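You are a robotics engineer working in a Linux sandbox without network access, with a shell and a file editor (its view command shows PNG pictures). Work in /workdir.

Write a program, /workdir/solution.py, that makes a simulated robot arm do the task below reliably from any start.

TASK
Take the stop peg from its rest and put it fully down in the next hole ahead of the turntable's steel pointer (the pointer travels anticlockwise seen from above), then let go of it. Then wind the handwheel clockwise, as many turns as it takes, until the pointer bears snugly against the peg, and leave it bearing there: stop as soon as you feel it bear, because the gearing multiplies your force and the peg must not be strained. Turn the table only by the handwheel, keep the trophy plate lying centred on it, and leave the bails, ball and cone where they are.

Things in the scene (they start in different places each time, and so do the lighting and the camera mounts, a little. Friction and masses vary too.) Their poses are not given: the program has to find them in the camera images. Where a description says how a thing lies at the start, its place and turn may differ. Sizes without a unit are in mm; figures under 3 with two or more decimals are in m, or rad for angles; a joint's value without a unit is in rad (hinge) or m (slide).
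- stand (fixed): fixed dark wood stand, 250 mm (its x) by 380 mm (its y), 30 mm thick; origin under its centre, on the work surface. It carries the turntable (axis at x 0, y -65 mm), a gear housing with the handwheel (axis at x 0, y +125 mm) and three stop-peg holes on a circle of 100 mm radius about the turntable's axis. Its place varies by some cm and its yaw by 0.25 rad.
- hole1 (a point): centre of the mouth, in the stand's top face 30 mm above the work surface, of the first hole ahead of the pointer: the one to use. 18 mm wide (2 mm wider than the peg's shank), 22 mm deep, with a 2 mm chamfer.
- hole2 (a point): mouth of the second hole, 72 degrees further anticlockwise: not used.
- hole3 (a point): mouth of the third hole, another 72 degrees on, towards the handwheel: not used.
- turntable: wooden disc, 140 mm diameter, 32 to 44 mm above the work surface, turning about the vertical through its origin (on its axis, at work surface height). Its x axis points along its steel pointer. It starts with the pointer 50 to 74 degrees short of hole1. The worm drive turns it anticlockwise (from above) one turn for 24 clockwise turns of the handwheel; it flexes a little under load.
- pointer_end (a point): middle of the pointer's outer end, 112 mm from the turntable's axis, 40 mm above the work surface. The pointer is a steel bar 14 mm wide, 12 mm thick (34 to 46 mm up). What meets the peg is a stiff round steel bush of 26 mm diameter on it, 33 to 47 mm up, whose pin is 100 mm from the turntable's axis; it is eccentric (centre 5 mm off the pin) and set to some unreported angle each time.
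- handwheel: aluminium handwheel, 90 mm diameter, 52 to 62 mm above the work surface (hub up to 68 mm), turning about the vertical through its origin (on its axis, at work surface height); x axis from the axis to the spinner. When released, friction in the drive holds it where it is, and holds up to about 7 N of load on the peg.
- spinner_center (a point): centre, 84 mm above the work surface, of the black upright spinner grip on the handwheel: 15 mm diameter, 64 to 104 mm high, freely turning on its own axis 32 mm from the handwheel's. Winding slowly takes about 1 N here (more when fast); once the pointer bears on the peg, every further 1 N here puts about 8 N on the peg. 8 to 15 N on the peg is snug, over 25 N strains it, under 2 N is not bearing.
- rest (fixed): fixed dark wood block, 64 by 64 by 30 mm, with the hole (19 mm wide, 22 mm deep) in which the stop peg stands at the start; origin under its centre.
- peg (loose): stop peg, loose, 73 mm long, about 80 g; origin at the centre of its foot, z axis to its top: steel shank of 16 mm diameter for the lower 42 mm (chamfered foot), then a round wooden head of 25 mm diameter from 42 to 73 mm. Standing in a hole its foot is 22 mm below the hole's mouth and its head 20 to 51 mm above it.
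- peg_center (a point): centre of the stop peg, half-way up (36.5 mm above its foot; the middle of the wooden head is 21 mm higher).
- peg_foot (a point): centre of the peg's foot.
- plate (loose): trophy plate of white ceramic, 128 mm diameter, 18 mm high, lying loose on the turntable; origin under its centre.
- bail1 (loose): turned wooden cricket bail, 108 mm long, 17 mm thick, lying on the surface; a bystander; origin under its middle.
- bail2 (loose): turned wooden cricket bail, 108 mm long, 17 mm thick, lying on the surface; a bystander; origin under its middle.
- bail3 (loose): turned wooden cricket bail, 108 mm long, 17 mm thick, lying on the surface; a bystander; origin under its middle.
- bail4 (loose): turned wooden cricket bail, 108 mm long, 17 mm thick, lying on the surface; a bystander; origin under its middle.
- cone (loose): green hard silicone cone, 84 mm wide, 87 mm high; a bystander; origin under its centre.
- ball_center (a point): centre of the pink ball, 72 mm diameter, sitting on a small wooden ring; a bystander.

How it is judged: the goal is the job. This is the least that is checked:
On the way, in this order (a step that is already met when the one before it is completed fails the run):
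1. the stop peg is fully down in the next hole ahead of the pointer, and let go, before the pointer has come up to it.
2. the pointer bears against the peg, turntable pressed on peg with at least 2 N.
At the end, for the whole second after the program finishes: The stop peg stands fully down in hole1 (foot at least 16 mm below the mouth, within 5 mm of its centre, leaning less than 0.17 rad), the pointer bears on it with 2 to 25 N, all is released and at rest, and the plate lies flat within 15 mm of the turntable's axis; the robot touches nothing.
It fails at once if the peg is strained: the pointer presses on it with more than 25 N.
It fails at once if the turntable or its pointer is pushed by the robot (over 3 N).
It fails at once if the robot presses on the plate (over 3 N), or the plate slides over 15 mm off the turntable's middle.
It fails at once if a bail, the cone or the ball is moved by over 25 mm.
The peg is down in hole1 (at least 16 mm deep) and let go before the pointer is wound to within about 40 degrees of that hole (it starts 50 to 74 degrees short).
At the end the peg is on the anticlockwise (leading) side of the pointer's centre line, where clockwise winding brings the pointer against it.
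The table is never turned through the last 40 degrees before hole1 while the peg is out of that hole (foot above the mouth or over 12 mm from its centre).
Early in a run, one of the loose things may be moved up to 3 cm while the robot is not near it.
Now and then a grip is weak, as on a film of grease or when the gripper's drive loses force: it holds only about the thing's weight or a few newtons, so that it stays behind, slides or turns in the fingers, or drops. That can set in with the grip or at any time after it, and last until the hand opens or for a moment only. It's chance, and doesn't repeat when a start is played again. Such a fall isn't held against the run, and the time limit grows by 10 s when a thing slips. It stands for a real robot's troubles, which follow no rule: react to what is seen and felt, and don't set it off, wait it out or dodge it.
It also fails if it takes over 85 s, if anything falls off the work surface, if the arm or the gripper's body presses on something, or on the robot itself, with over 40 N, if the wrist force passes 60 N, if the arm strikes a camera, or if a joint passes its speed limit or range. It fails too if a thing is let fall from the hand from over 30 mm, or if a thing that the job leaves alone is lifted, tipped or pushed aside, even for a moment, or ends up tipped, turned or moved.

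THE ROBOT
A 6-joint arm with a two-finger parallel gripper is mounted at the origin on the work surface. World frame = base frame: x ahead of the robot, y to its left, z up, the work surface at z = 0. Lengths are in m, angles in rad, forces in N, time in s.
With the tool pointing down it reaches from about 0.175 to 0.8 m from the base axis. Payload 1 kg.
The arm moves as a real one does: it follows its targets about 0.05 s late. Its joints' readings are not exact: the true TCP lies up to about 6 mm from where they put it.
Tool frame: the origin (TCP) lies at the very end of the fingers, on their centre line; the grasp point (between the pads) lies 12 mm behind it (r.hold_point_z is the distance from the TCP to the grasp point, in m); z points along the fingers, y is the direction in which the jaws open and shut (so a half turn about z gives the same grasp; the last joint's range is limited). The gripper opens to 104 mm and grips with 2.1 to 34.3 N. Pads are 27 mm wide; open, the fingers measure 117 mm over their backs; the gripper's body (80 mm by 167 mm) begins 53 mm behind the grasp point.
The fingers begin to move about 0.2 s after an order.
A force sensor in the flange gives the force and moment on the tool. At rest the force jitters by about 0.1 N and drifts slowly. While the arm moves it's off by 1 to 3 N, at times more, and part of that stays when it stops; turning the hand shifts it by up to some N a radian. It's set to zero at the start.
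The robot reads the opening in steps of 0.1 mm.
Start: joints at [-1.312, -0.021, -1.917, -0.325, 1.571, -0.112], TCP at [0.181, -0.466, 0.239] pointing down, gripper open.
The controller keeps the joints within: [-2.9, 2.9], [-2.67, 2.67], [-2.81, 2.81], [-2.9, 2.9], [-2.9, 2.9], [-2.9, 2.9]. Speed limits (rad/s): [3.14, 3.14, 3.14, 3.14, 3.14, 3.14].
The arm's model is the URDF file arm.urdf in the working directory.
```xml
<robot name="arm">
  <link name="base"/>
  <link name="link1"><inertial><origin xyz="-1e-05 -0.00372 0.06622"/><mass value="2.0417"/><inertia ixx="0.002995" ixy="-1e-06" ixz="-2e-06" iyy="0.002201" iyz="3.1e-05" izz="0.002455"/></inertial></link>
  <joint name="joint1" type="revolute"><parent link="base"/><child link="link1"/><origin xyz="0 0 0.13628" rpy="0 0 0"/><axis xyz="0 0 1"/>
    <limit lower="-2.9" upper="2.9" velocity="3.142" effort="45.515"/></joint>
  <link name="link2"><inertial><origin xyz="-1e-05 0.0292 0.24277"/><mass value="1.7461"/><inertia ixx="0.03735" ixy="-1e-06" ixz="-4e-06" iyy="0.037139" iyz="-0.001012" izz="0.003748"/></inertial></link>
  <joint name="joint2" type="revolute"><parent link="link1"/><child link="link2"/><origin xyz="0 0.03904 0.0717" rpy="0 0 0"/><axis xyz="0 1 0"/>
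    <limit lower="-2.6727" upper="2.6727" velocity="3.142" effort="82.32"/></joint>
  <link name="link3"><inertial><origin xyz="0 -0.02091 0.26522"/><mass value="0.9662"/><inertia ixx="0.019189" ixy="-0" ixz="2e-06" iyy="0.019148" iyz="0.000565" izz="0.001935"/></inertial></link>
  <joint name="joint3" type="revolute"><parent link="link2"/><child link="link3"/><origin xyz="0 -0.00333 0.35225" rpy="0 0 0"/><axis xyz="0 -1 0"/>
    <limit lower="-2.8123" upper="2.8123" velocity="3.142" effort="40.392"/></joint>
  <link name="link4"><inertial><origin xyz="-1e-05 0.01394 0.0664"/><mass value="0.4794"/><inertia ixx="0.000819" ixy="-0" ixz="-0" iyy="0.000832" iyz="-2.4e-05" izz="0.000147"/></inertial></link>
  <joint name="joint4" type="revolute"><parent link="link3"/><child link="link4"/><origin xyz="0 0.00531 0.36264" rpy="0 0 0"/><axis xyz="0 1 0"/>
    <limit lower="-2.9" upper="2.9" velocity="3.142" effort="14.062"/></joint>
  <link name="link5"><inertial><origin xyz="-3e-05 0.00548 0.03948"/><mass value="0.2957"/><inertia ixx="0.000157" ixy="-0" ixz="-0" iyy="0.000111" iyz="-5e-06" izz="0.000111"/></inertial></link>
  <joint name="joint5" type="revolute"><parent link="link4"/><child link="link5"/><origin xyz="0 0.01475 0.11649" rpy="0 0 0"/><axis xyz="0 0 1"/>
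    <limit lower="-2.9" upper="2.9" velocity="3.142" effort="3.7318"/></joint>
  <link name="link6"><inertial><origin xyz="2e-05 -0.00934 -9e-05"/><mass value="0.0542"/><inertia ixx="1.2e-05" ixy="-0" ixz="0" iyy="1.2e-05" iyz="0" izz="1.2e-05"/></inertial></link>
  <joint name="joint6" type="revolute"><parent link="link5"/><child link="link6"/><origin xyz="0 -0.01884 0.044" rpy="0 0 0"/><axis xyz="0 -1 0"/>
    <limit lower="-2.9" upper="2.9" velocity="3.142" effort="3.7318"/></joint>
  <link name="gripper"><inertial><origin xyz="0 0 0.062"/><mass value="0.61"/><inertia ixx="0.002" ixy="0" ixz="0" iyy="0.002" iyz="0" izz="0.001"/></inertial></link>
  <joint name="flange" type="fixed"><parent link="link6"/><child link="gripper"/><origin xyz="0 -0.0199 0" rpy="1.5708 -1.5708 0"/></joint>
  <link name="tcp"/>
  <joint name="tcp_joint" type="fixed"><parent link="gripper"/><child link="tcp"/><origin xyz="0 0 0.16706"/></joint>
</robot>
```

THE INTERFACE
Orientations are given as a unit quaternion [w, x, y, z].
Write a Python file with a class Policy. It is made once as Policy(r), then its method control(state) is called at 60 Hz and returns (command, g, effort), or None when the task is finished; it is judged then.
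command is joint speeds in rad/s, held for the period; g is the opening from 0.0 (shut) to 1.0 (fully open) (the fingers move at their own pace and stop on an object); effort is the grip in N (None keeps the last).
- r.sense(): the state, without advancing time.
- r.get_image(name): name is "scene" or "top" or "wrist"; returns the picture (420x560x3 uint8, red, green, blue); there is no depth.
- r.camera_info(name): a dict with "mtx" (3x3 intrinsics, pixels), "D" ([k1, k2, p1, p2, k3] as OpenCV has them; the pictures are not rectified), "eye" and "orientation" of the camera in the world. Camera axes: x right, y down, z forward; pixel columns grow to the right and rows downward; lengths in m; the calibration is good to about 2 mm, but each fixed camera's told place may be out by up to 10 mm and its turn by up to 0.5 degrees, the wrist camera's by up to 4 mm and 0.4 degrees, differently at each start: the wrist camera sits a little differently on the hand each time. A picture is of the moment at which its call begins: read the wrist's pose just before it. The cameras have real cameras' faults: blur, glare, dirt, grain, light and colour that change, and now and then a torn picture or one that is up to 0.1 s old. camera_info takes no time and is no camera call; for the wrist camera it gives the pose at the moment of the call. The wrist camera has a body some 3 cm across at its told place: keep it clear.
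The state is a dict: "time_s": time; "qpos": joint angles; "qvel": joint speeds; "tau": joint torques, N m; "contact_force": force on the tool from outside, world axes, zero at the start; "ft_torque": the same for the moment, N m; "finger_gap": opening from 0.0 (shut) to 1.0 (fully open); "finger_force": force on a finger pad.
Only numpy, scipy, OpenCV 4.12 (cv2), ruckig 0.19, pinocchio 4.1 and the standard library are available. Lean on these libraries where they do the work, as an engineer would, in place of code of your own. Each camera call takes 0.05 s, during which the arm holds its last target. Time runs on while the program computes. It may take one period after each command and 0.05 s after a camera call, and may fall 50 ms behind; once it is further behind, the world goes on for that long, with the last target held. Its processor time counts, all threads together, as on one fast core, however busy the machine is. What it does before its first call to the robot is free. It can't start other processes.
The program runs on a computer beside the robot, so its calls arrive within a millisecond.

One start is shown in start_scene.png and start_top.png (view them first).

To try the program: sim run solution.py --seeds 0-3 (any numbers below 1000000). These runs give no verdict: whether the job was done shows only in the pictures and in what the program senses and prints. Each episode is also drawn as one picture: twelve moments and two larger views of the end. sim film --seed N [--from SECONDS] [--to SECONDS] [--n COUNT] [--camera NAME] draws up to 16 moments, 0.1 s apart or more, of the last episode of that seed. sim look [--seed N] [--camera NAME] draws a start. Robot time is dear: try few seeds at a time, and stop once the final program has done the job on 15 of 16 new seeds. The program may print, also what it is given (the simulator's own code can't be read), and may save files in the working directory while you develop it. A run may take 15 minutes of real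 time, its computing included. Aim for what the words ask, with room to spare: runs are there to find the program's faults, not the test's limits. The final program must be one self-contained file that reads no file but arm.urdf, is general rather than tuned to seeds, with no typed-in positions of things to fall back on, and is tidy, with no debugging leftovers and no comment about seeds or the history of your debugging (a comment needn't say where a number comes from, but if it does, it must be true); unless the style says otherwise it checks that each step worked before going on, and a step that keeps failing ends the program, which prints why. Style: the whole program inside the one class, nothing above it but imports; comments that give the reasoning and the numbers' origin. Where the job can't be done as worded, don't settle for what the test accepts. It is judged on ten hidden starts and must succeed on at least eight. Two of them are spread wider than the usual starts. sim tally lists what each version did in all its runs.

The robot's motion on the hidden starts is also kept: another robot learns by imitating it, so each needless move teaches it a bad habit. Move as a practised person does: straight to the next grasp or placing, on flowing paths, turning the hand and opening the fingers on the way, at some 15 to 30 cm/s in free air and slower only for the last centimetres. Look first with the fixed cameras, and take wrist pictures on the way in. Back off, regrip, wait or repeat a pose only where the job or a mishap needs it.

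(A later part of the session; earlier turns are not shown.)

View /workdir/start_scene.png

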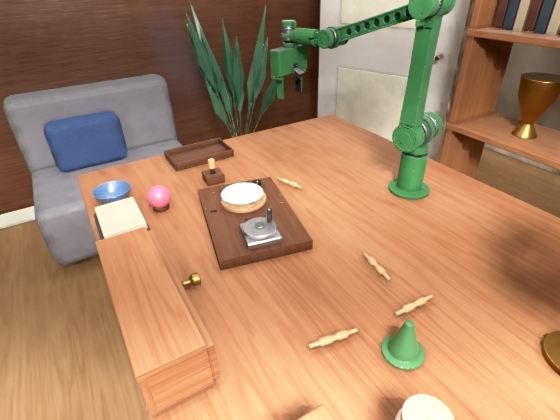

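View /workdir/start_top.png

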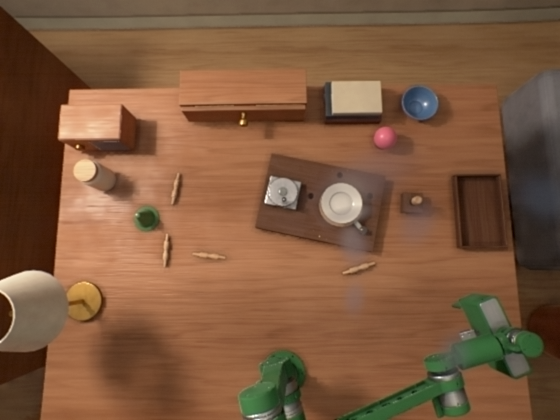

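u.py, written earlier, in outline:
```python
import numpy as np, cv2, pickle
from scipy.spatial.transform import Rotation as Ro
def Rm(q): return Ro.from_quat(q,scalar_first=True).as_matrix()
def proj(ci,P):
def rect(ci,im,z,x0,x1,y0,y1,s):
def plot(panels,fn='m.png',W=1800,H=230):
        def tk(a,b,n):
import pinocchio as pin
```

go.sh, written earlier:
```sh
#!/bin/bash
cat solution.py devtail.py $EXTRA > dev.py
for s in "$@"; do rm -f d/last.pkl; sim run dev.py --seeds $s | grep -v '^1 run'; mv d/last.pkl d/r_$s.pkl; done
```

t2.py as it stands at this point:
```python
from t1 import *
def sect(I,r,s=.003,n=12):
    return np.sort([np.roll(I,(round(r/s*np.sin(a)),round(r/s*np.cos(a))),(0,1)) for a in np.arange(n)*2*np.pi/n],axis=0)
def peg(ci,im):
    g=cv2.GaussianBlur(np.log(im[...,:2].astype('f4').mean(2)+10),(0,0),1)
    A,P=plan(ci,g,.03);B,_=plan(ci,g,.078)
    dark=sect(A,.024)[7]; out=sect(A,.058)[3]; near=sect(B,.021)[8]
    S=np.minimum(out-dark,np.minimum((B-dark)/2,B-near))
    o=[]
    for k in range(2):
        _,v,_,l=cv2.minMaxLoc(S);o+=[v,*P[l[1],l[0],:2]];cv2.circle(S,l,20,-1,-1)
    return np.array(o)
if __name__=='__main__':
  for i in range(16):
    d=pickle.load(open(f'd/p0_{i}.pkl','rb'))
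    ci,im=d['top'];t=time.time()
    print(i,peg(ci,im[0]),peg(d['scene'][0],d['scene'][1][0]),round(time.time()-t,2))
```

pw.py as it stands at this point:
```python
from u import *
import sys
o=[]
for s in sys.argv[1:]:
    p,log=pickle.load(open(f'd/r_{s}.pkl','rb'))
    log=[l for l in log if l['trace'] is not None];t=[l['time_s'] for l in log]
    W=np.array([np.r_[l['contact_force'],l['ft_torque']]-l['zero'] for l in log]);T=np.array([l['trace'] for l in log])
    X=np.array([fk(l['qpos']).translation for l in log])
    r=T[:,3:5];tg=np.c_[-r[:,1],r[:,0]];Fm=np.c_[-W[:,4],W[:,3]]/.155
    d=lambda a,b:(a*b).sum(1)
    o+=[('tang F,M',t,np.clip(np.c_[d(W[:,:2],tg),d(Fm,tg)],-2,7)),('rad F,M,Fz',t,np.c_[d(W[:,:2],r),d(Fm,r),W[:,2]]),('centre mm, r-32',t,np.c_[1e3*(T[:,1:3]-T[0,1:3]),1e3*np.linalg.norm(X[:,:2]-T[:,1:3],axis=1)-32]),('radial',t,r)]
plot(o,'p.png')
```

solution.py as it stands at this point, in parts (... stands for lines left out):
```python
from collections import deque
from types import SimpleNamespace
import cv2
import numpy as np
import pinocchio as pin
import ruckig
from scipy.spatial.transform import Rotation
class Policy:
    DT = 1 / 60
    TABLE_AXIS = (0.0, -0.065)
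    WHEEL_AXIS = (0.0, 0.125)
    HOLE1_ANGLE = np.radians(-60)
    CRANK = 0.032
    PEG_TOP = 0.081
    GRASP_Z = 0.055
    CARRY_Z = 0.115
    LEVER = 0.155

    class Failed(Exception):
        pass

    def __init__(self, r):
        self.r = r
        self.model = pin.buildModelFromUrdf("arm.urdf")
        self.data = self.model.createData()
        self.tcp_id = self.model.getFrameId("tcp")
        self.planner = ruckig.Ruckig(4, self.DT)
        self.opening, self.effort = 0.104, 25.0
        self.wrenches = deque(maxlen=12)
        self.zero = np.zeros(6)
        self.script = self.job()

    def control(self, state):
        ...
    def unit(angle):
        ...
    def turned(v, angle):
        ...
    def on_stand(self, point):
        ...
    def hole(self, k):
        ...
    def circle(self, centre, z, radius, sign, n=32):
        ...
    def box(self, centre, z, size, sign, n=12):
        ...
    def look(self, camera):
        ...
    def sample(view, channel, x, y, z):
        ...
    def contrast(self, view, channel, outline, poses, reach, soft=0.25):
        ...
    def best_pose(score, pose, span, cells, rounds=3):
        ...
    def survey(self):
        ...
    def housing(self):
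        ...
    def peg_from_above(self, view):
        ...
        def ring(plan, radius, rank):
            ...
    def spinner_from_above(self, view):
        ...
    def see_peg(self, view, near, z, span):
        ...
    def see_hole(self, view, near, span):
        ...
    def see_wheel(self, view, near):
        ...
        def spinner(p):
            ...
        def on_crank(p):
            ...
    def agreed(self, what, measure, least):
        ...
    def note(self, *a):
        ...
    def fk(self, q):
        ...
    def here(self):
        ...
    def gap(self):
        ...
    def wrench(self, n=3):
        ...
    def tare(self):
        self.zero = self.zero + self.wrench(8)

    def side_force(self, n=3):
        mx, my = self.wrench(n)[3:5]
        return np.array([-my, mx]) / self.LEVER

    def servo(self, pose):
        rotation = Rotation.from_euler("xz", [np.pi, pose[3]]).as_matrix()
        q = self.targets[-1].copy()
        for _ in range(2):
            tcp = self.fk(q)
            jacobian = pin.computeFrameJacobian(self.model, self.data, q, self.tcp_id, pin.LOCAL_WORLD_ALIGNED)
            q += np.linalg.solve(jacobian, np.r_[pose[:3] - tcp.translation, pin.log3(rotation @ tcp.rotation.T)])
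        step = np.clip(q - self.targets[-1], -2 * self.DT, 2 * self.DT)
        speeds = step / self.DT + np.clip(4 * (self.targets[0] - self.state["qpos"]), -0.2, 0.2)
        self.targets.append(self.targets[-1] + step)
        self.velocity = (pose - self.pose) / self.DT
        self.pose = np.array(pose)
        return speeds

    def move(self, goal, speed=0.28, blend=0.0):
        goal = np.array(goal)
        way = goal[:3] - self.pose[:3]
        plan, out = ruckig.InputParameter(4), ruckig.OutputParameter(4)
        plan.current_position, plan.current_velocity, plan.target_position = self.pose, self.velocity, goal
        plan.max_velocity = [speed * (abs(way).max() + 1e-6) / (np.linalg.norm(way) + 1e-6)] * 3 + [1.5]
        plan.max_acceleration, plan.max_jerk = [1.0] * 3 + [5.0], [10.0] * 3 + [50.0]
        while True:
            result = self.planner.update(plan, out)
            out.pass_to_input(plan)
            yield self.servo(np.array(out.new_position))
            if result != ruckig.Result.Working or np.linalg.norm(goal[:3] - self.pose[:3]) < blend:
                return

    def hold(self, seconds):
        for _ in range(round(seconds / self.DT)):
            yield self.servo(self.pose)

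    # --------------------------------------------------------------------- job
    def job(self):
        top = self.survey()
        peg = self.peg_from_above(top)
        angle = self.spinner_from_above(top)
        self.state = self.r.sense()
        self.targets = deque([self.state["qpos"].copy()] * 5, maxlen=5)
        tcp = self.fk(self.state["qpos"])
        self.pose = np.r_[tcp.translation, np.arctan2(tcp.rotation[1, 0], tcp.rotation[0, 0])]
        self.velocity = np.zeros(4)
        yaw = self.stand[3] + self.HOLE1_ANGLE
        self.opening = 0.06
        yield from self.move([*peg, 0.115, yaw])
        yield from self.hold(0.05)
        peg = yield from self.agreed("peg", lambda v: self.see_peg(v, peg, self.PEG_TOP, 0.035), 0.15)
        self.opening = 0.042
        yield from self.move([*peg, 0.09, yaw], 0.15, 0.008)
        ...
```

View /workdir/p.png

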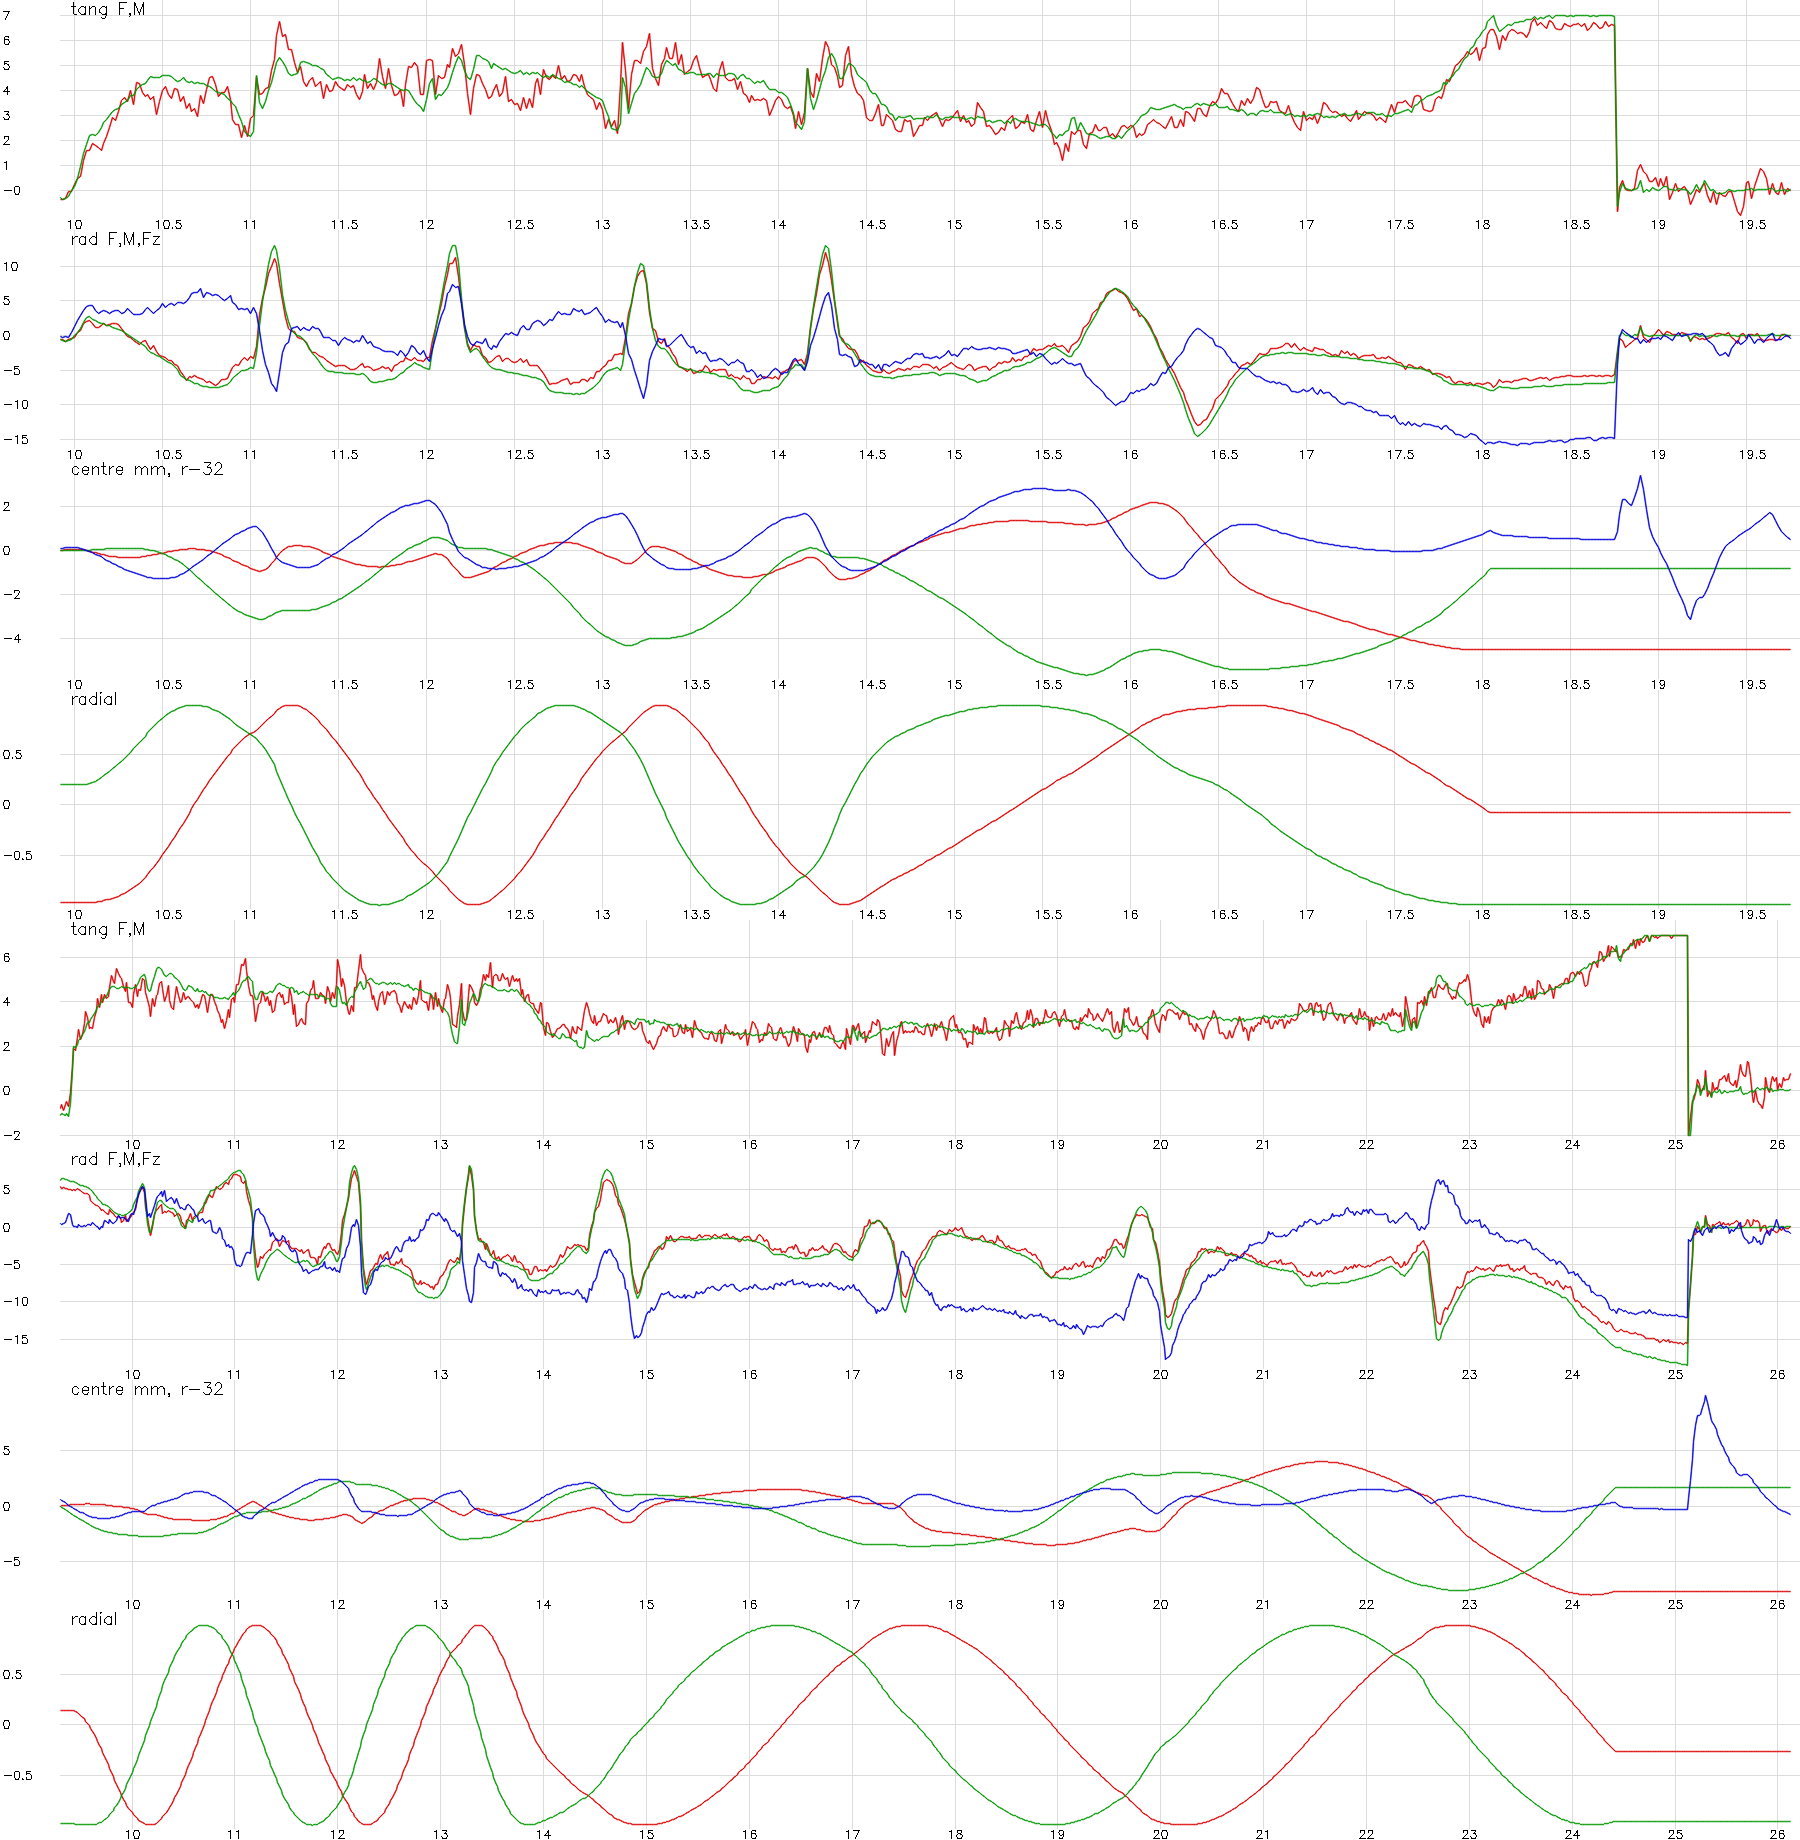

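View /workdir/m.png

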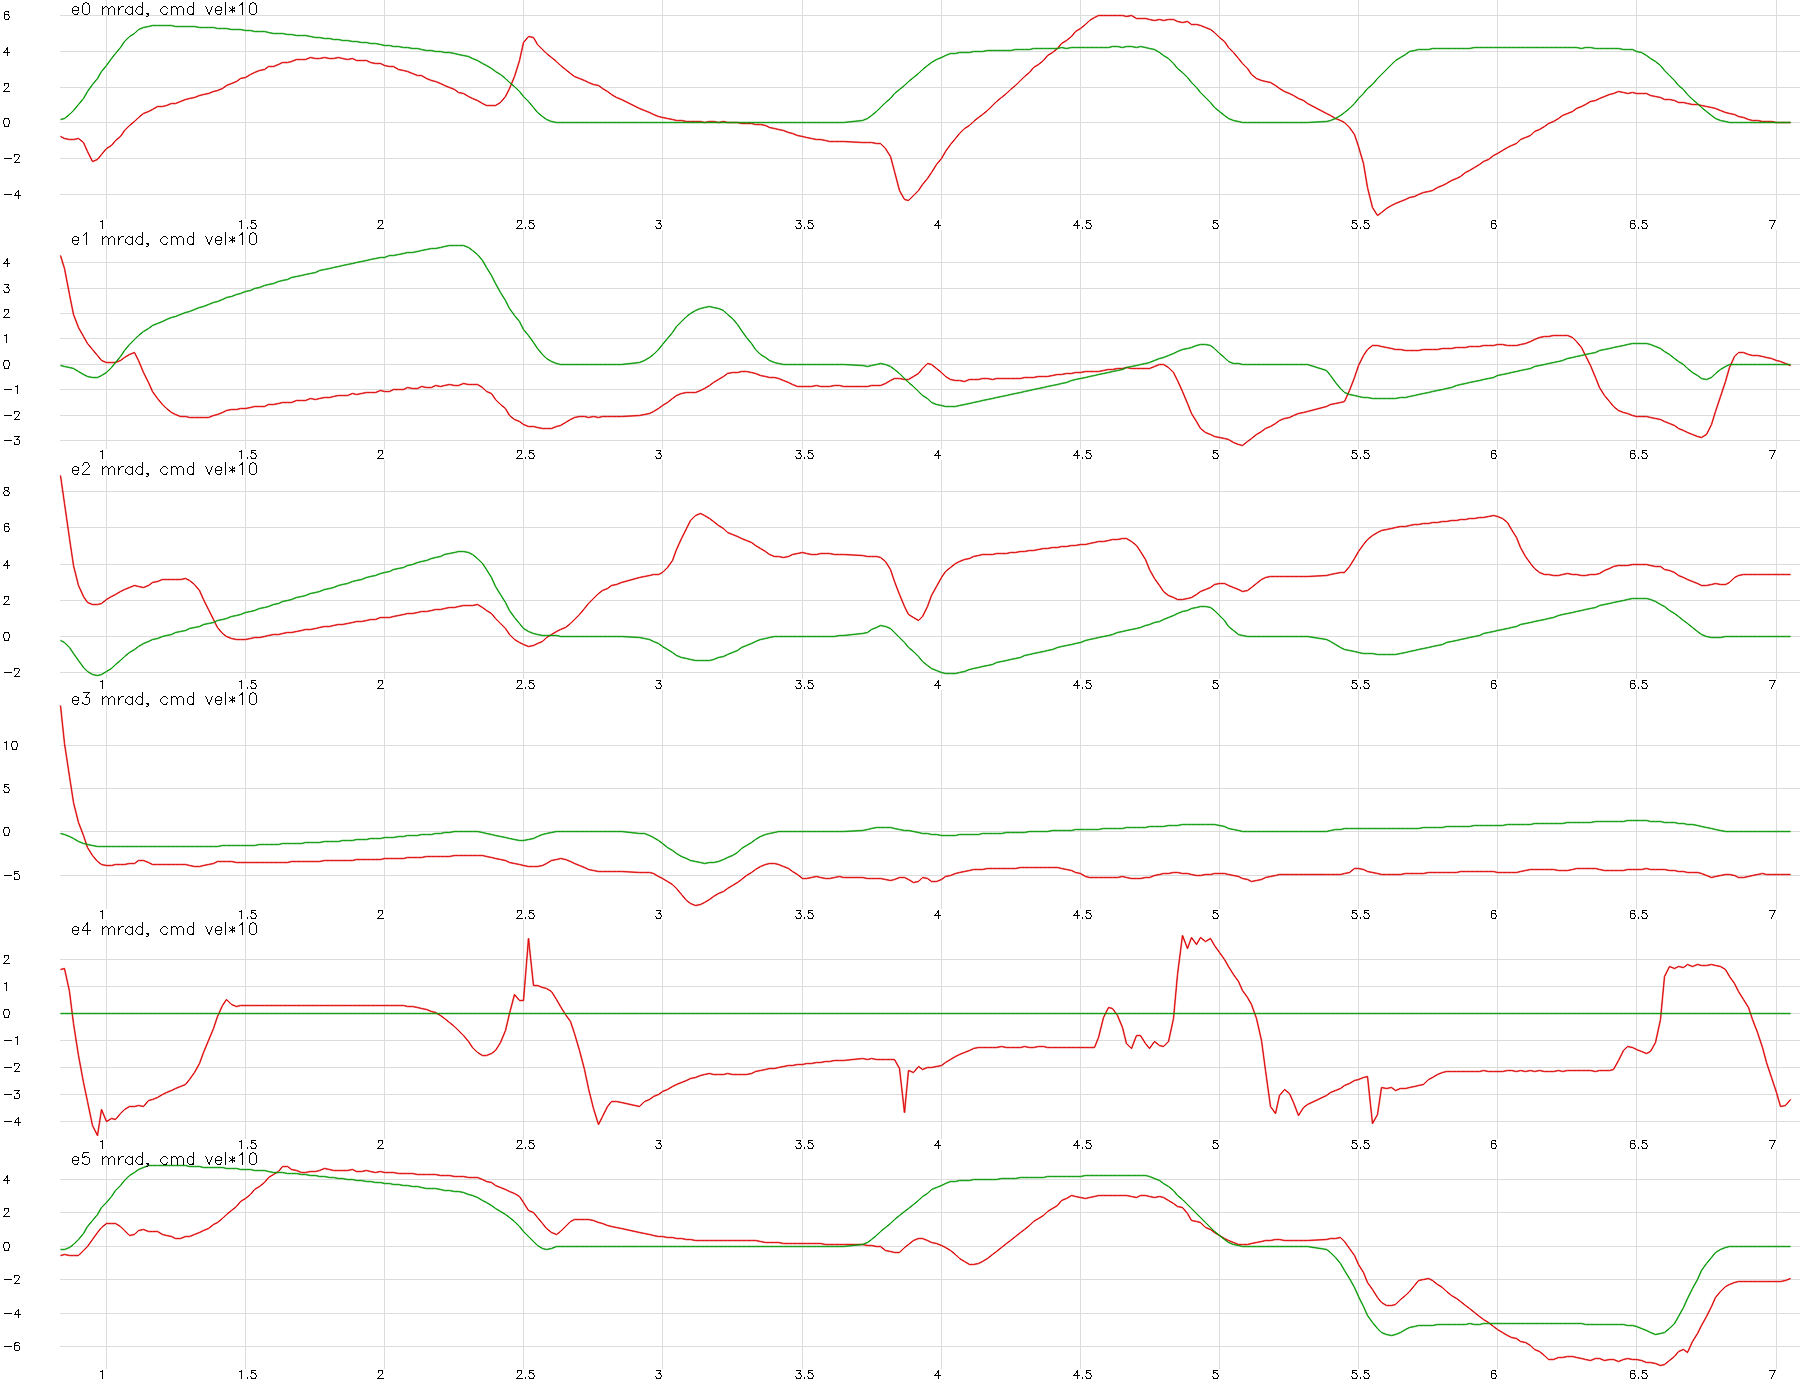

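```bash
cd /workdir; sed -i 's/\] \* 5, maxlen=5/] * 4, maxlen=4/; s/4 \* (self.targets\[0\] - self.state/4 * ((self.targets[0] + self.targets[1]) \/ 2 - self.state/' solution.py
cat > x1.py <<'E'
class Policy(Policy):
    def job(self):
        top = self.survey()
        self.state = self.r.sense()
        self.targets = deque([self.state["qpos"].copy()] * 4, maxlen=4)
        tcp = self.fk(self.state["qpos"])
        self.pose = np.r_[tcp.translation, np.arctan2(tcp.rotation[1, 0], tcp.rotation[0, 0])]
        self.velocity = np.zeros(4)
        h=self.on_stand(self.hole(0))
        yield from self.move([*h,.1,0])
        p=h
        for d,v in [((0,0),.1)]*3+[((0,.002*k),.01) for k in (1,2,3,4,3,2,1,0)]+[((0.01,0),.02),((0,0),.02),((0,.02),.1),((0,0),.1)]:
            yield from self.move([*(h+d),.1,0],v); yield from self.hold(.12)
            w=self.look('wrist');p,s=self.see_hole(w,p,.025);p,s=self.see_hole(w,p,.002)
            self.note(d,'tcp',1e3*(w.tcp.translation[:2]-h),'hole',1e3*(p-h),self.state['tau'][[0,4]])
E
EXTRA=x1.py ./go.sh 1 2
python -c "
from u import *
o=[]
for i in range(16):
    im=pickle.load(open(f'd/p0_{i}.pkl','rb'))['wrist'][1][0].astype(int)
    m=cv2.blur((im[...,1]-im[...,0]).astype('f4'),(3,3))>-3
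    r=m[300]; print(i,np.argmax(m[:,100:140].any(1)),np.argmax(m[:,370:400].any(1)),np.flatnonzero(r[:250]).max(),250+np.flatnonzero(r[250:]).min(),340+np.argmax(m[340:,250]))"
```

```text
seed 1: ran (9.99 s, 0.06 s of it while the program computed)
  peaks (forces smoothed over 0.04 s; joint_speed as a share of its limit): {'wrist_N': 1.64, 'joint_speed': 0.19}
  printed:
    0.11 #0 stand [0.5688 0.0038 0.     0.23  ] 0.5263 0.4326
    2.74 #1 (0, 0) tcp [ 1.2043 -0.4423] hole [ 5.1282 -7.859 ] [-0.5819 -0.0121]
    2.92 #2 (0, 0) tcp [ 0.5724 -3.5969] hole [ 5.2949 -7.7051] [0.5685 0.0459]
    3.11 #3 (0, 0) tcp [ 0.8879 -2.3476] hole [ 5.1282 -7.7051] [0.6481 0.0581]
    3.54 #4 (0, 0.002) tcp [0.1069 3.0815] hole [ 5.1282 -7.7051] [-0.5974 -0.0018]
    3.98 #5 (0, 0.004) tcp [-0.3837  2.7499] hole [ 5.2821 -7.8718] [ 0.5813 -0.0024]
    4.41 #6 (0, 0.006) tcp [0.1656 6.8156] hole [ 5.1282 -7.5513] [-0.6171 -0.065 ]
    4.84 #7 (0, 0.008) tcp [-0.5204  5.4793] hole [ 5.1282 -7.7051] [0.9628 0.0607]
    5.28 #8 (0, 0.006) tcp [-0.4678  5.7332] hole [ 5.1282 -7.7051] [-0.5811 -0.0745]
    5.71 #9 (0, 0.004) tcp [0.1817 4.2765] hole [ 5.1282 -7.7051] [ 0.585  -0.0203]
    6.14 #10 (0, 0.002) tcp [0.2174 2.816 ] hole [ 5.1282 -7.7051] [-0.5833 -0.0621]
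    6.58 #11 (0, 0.0) tcp [-0.2425 -1.2599] hole [ 5.1282 -7.5513] [0.689  0.0601]
    7.34 #12 (0.01, 0) tcp [ 9.97   -0.4663] hole [ 5.2821 -7.8718] [-0.5805 -0.0536]
    8.11 #13 (0, 0) tcp [0.3764 2.9823] hole [ 5.1282 -7.3846] [-0.8134 -0.0568]
    8.69 #14 (0, 0.02) tcp [ 0.2906 22.1325] hole [ 4.9615 -7.859 ] [-0.6135 -0.0574]
    Traceback (most recent call last):
      File "/workdir/dev.py", line 361, in control
        try: o=super().control(st)
               ~~~~~~~~~~~~~~~^^^^
      File "/workdir/dev.py", line 40, in control
        speeds = next(self.script)
      File "/workdir/dev.py", line 380, in job
        yield from self.move([*(h+d),.1,0],v); yield from self.hold(.12)
        ^^^^^^^^^^^^^^^^^^^^^^^^^^^^^^^^^^^^^
      File "/workdir/dev.py", line 261, in move
        result = self.planner.update(plan, out)
    ruckig.RuckigError: 
    [ruckig] error in step 1, dof: 1 input: 
    inp.current_position = [0.6519952914673902, -0.1124614227871763, 0.09999999999999999, 1.232901917866537e-22]
    inp.current_velocity = [0, 0, 0, 0]
    inp.current_acceleration = [0, 0, 0, 0]
    inp.target_position = [0.6519952914673901, -0.1324614227871763, 0.1, 0]
    inp.target_velocity = [0, 0, 0, 0]
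    inp.target_acceleration = [0, 0, 0, 0]
    inp.max_velocity = [0.1, 0.1, 0.1, 1.5]
    inp.max_acceleration = [1, 1, 1, 5]
    inp.max_jerk = [10, 10, 10, 50]
    inp.max_position = [inf, inf, inf, inf]
    inp.min_position = [-inf, -inf, -inf, -inf]
    
seed 1 drawn, picture: /workdir/pics/film_22_1.png
seed 2: ran (9.83 s)
  peaks (forces smoothed over 0.04 s; joint_speed as a share of its limit): {'wrist_N': 1.68, 'joint_speed': 0.19}
  printed:
    0.05 #0 stand [ 0.6006  0.0256  0.     -0.205 ] 0.7507 0.5164
    2.58 #1 (0, 0) tcp [ 1.2642 -0.436 ] hole [-10.4231  -0.3205] [-0.5827 -0.0093]
    2.77 #2 (0, 0) tcp [ 0.6601 -3.2106] hole [-10.4231  -0.3205] [0.3852 0.0475]
    2.95 #3 (0, 0) tcp [ 1.0567 -1.9742] hole [-10.2692  -0.1538] [0.657  0.0537]
    3.38 #4 (0, 0.002) tcp [0.3341 4.1998] hole [-10.5897  -0.3205] [-0.8595 -0.0701]
    3.82 #5 (0, 0.004) tcp [-0.4079  2.9853] hole [-10.4231  -0.3205] [0.5916 0.0343]
    4.25 #6 (0, 0.006) tcp [0.1372 6.5845] hole [-10.4231  -0.3205] [-0.6256 -0.0628]
    4.68 #7 (0, 0.008) tcp [-0.5358  5.6276] hole [-10.5769  -0.3205] [0.9233 0.0448]
    5.12 #8 (0, 0.006) tcp [-0.4575  5.7781] hole [-10.4103  -0.4872] [-0.5786 -0.063 ]
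    5.55 #9 (0, 0.004) tcp [0.2255 4.3924] hole [-10.5769  -0.4872] [ 0.5756 -0.0097]
    5.98 #10 (0, 0.002) tcp [0.0378 1.9556] hole [-10.4103  -0.4872] [-0.5823 -0.0475]
    6.42 #11 (0, 0.0) tcp [-0.0333 -0.2542] hole [-10.4103  -0.3333] [0.6204 0.0304]
    7.18 #12 (0.01, 0) tcp [10.0995  0.1725] hole [-10.4103  -0.3333] [ 0.3708 -0.0647]
    7.95 #13 (0, 0) tcp [-0.5268 -1.3758] hole [-10.4103  -0.1667] [-0.5772  0.0538]
    8.53 #14 (0, 0.02) tcp [ 0.3016 22.0556] hole [-10.5641  -0.3333] [-0.5764 -0.0633]
    Traceback (most recent call last):
      File "/workdir/dev.py", line 361, in control
        try: o=super().control(st)
               ~~~~~~~~~~~~~~~^^^^
      File "/workdir/dev.py", line 40, in control
        speeds = next(self.script)
      File "/workdir/dev.py", line 380, in job
        yield from self.move([*(h+d),.1,0],v); yield from self.hold(.12)
        ^^^^^^^^^^^^^^^^^^^^^^^^^^^^^^^^^^^^^
      File "/workdir/dev.py", line 261, in move
        result = self.planner.update(plan, out)
    ruckig.RuckigError: 
    [ruckig] error in step 1, dof: 1 input: 
    inp.current_position = [0.6187167506467864, -0.1129814904338156, 0.1, -5.563201735467058e-23]
    inp.current_velocity = [0, 0, 0, 0]
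    inp.current_acceleration = [0, 0, 0, 0]
    inp.target_position = [0.6187167506467863, -0.1329814904338156, 0.1, 0]
    inp.target_velocity = [0, 0, 0, 0]
    inp.target_acceleration = [0, 0, 0, 0]
    inp.max_velocity = [0.1, 0.1, 0.1, 1.5]
    inp.max_acceleration = [1, 1, 1, 5]
    inp.max_jerk = [10, 10, 10, 50]
    inp.max_position = [inf, inf, inf, inf]
    inp.min_position = [-inf, -inf, -inf, -inf]
    
seed 2 drawn, picture: /workdir/pics/film_23_2.png
0 259 259 129 404 382
1 257 257 65 393 377
2 257 260 131 398 378
3 254 254 115 405 373
4 250 249 126 402 355
5 244 245 127 406 351
6 256 256 125 414 379
7 254 253 125 399 370
8 254 257 123 394 375
9 252 254 130 380 374
10 257 256 119 398 372
11 260 259 129 401 378
12 252 252 122 410 371
13 254 255 94 385 376
14 257 257 127 402 379
15 253 254 60 398 372
```

```bash
cd /workdir; python - <<'E'
s=open('solution.py').read()
a=s.index('    def servo(');b=s.index('    def hold(')
s=s[:a]+'''    def servo(self, pose):
        rotation = Rotation.from_euler("xz", [np.pi, pose[3]]).as_matrix()
        q = self.target.copy()
        for _ in range(2):
            tcp = self.fk(q)
            jacobian = pin.computeFrameJacobian(self.model, self.data, q, self.tcp_id, pin.LOCAL_WORLD_ALIGNED)
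            q += np.linalg.solve(jacobian, np.r_[pose[:3] - tcp.translation, pin.log3(rotation @ tcp.rotation.T)])
        step = np.clip(q - self.target, -2 * self.DT, 2 * self.DT)
        lead = np.clip(self.lead + np.clip(self.KL * step, -self.SLACK / 3, self.SLACK / 3), -self.SLACK, self.SLACK)
        speeds = (step + lead - self.lead) / self.DT
        self.target, self.lead = self.target + step, lead
        self.velocity = (pose - self.pose) / self.DT
        self.pose = np.array(pose)
        return speeds

    def move(self, goal, speed=0.28, blend=0.0):
        way = goal[:3] - self.pose[:3]
        plan, path = ruckig.InputParameter(4), ruckig.Trajectory(4)
        plan.current_position, plan.current_velocity, plan.target_position = (
            np.round(v, 6) for v in (self.pose, self.velocity, goal))
        plan.max_velocity = [speed * (abs(way).max() + 1e-6) / (np.linalg.norm(way) + 1e-6)] * 3 + [1.5]
        plan.max_acceleration, plan.max_jerk = [0.9] * 3 + [5.0], [7.0] * 3 + [50.0]
        self.planner.calculate(plan, path)
        for t in np.arange(0, path.duration, self.DT) + self.DT:
            yield self.servo(np.array(path.at_time(min(t, path.duration))[0]))
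            if np.linalg.norm(goal[:3] - self.pose[:3]) < blend:
                return

'''+s[b:]
s=s.replace('''        self.script = self.job()
''','''        self.state = r.sense()
        self.target, self.lead = self.state["qpos"].copy(), np.zeros(6)
        tcp = self.fk(self.target)
        self.pose = np.r_[tcp.translation, np.arctan2(tcp.rotation[1, 0], tcp.rotation[0, 0])]
        self.velocity = np.zeros(4)
        self.script = self.job()
''').replace("    LEVER = 0.155\n","    LEVER = 0.17\n    SLACK = np.zeros(6)\n    KL = 5\n")
a=s.index('        self.state = self.r.sense()\n        self.targets');b=s.index('        yaw = self.stand[3] + self.HOLE1')
s=s[:a]+s[b:]
open('solution.py','w').write(s)
E
cat > x2.py <<'E'
class Policy(Policy):
    def job(self):
        top = self.survey(); angle = self.spinner_from_above(top)
        wheel = self.on_stand(self.WHEEL_AXIS);self.opening=.06
        yield from self.move([*(wheel + self.CRANK * self.unit(angle)), 0.14, 0])
        found = yield from self.agreed("spinner", lambda v: self.see_wheel(v, wheel), 0.1)
        wheel, knob = found[:2], found[2:]
        self.opening = 0.035
        yield from self.move([*knob, 0.115, 0], 0.15, 0.008)
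        yield from self.move([*knob, 0.084, 0], 0.12)
        yield from self.hold(0.15)
        self.tare()
        self.opening, self.effort = 0, 15
        yield from self.hold(0.4)
        angle = np.arctan2(*(knob - wheel)[::-1])
        wheel = knob - self.CRANK * self.unit(angle)
        rate=0;R=self.CRANK;z=.084;start=angle
        S=np.array([.0022,.0012,.0015,0,0,0])
        for want,turns,g,sl in [(3.5,1.5,.001,0),(3.5,1.5,.001,1),(3.5,1.5,.002,1),(.7,.7,.002,1),(.7,.7,.002,0)]:
          a0=angle;self.SLACK=S*sl;self.note(want,g,sl)
          while a0 - angle < turns * 2 * np.pi:
            rate += np.clip(want - rate, -0.1, 0.1)
            angle -= rate * self.DT
            radial = self.unit(np.arctan2(*(self.here()[:2] - wheel)[::-1]))
            force = self.side_force(1)
            R+=np.clip(g*(force@radial),-.02,.02)*self.DT
            z+=.0005*self.wrench(2)[2]*self.DT
            d=(np.linalg.norm(self.here()[:2]-wheel)-self.CRANK)*radial*rate*self.DT*.5
            wheel=wheel+d
            self.trace = (start - angle, *wheel, *radial,R)
            yield self.servo(np.r_[wheel + R * self.unit(angle), z,0])
E
sed -i 's|/.155|/.17|; s|np.c_\[1e3\*(T\[:,1:3\]-T\[0,1:3\]),|np.c_[1e3*(T[:,1:3]-T[0,1:3]),1e3*T[:,5]-32,|' pw.py
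EXTRA=x2.py ./go.sh 1; python pw.py 1
```

View /workdir/p.png

```text
seed 1: ran (26.06 s, 0.33 s of it while the program computed)
  peaks (forces smoothed over 0.04 s; joint_speed as a share of its limit): {'wrist_N': 16.88, 'joint_speed': 0.26}
  printed:
    0.29 #0 stand [0.5688 0.0038 0.     0.23  ] 0.5263 0.4326
    3.33 #1 wheel [ 0.544   0.1182 -0.0053  0.235 ] 0.504 [ 0.5742  0.1089 -0.0053  0.    ] 0.6271 0.0316
    3.33 #1 spinner [0.544  0.1182 0.5742 0.1089] 0.504
    3.39 #2 wheel [ 0.5444  0.1178 -0.0038  0.23  ] 0.5076 [ 0.5746  0.109  -0.0038  0.    ] 0.6202 0.0315
    3.39 #2 spinner [0.5444 0.1178 0.5746 0.109 ] 0.5076
    4.71 #2 3.5 0.001 0
    7.69 #2 3.5 0.001 1
    10.39 #2 3.5 0.002 1
    13.09 #2 0.7 0.002 1
    18.48 #2 0.7 0.002 0
seed 1 drawn, picture: /workdir/pics/film_24_1.png
```

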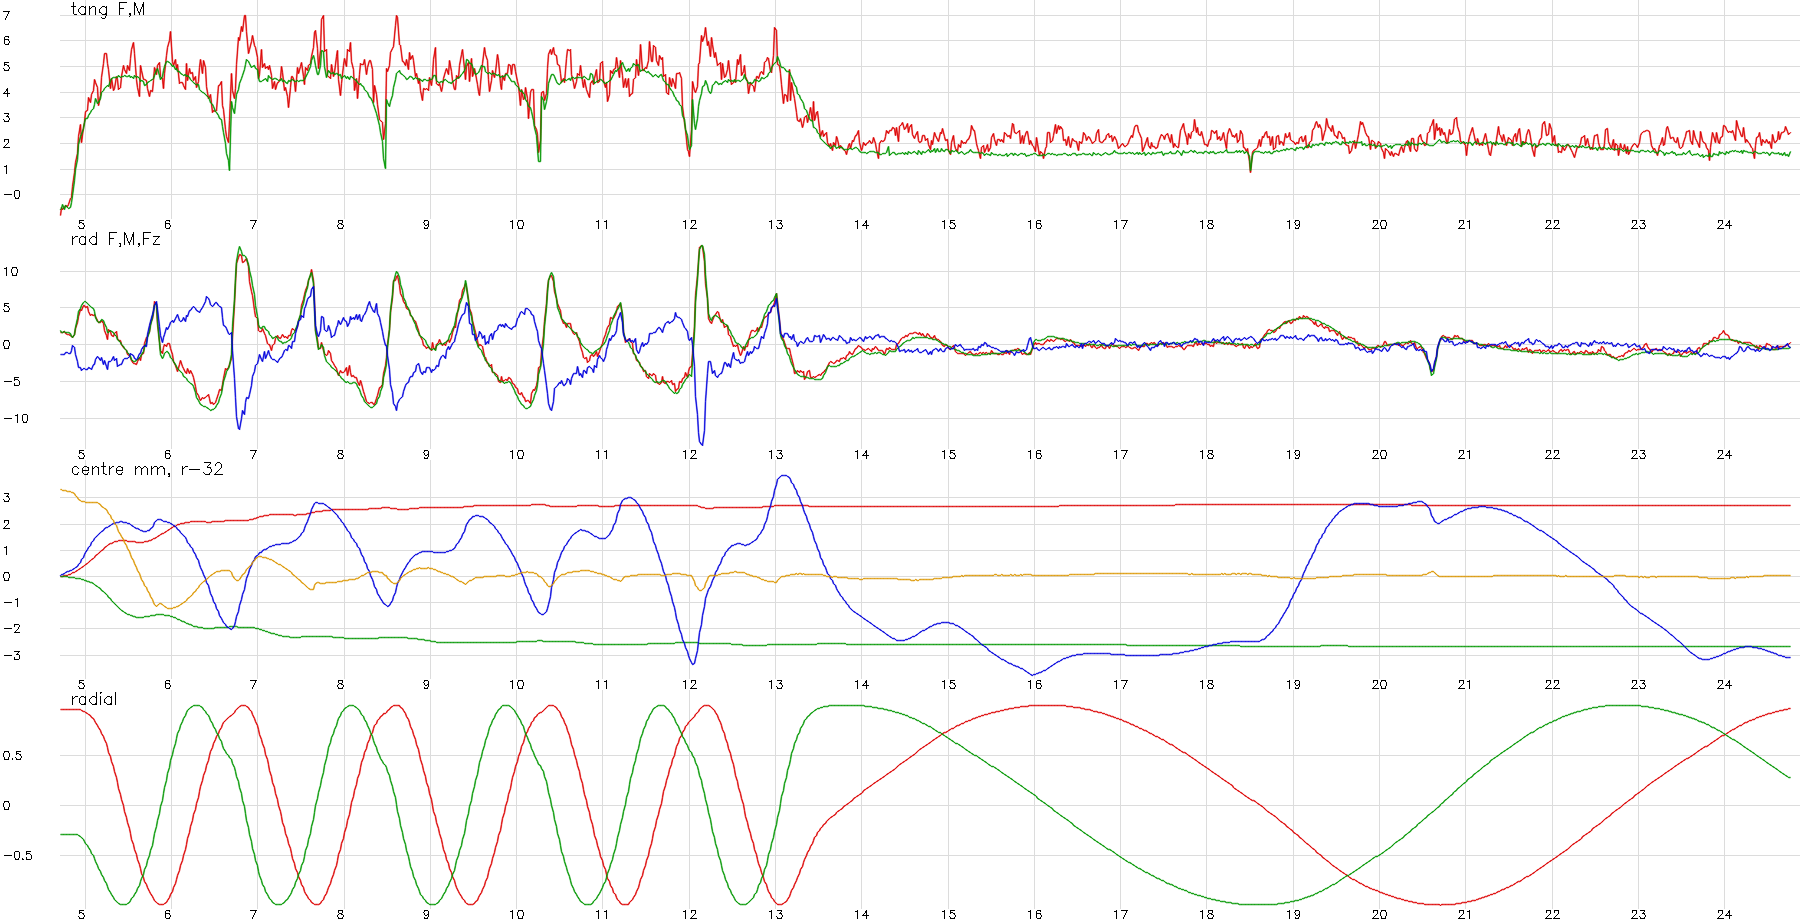

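```bash
cd /workdir; cat > pj.py <<'E'
from u import *
import u,sys
p,log=pickle.load(open(f'd/r_{sys.argv[1]}.pkl','rb'));print(log[0]['qpos'],log[1]['qpos'],log[0]['time_s'])
t=np.array([l['time_s'] for l in log]);q=np.array([l['qpos'] for l in log]);c=[]
x=q[0].copy()
for l in log:
    R=Ro.from_euler('xz',[np.pi,l['pose'][3]]).as_matrix()
    for _ in range(3):
        T=fk(x);J=pin.computeFrameJacobian(u._m,u._d,x,u._m.getFrameId('tcp'),pin.LOCAL_WORLD_ALIGNED)
        x=x+np.linalg.solve(J,np.r_[l['pose'][:3]-T.translation,pin.log3(R@T.rotation.T)])
    c.append(x)
c=np.array(c);e=q-np.array([np.interp(t-.057,t,c[:,j]) for j in range(6)]).T
k=(t>.6)&(t<float(sys.argv[2]))
plot([('e%d mrad, cmd vel*10'%j,t[k],np.c_[1e3*e[:,j],10*np.gradient(c[:,j],t)][k]) for j in range(6)])
E
python pj.py 1 30
```

View /workdir/m.png

```text
[-1.3118 -0.0192 -1.9203 -0.3201  1.5724 -0.1118] [-1.3118 -0.0192 -1.9204 -0.3204  1.5724 -0.1118] 0.0
```

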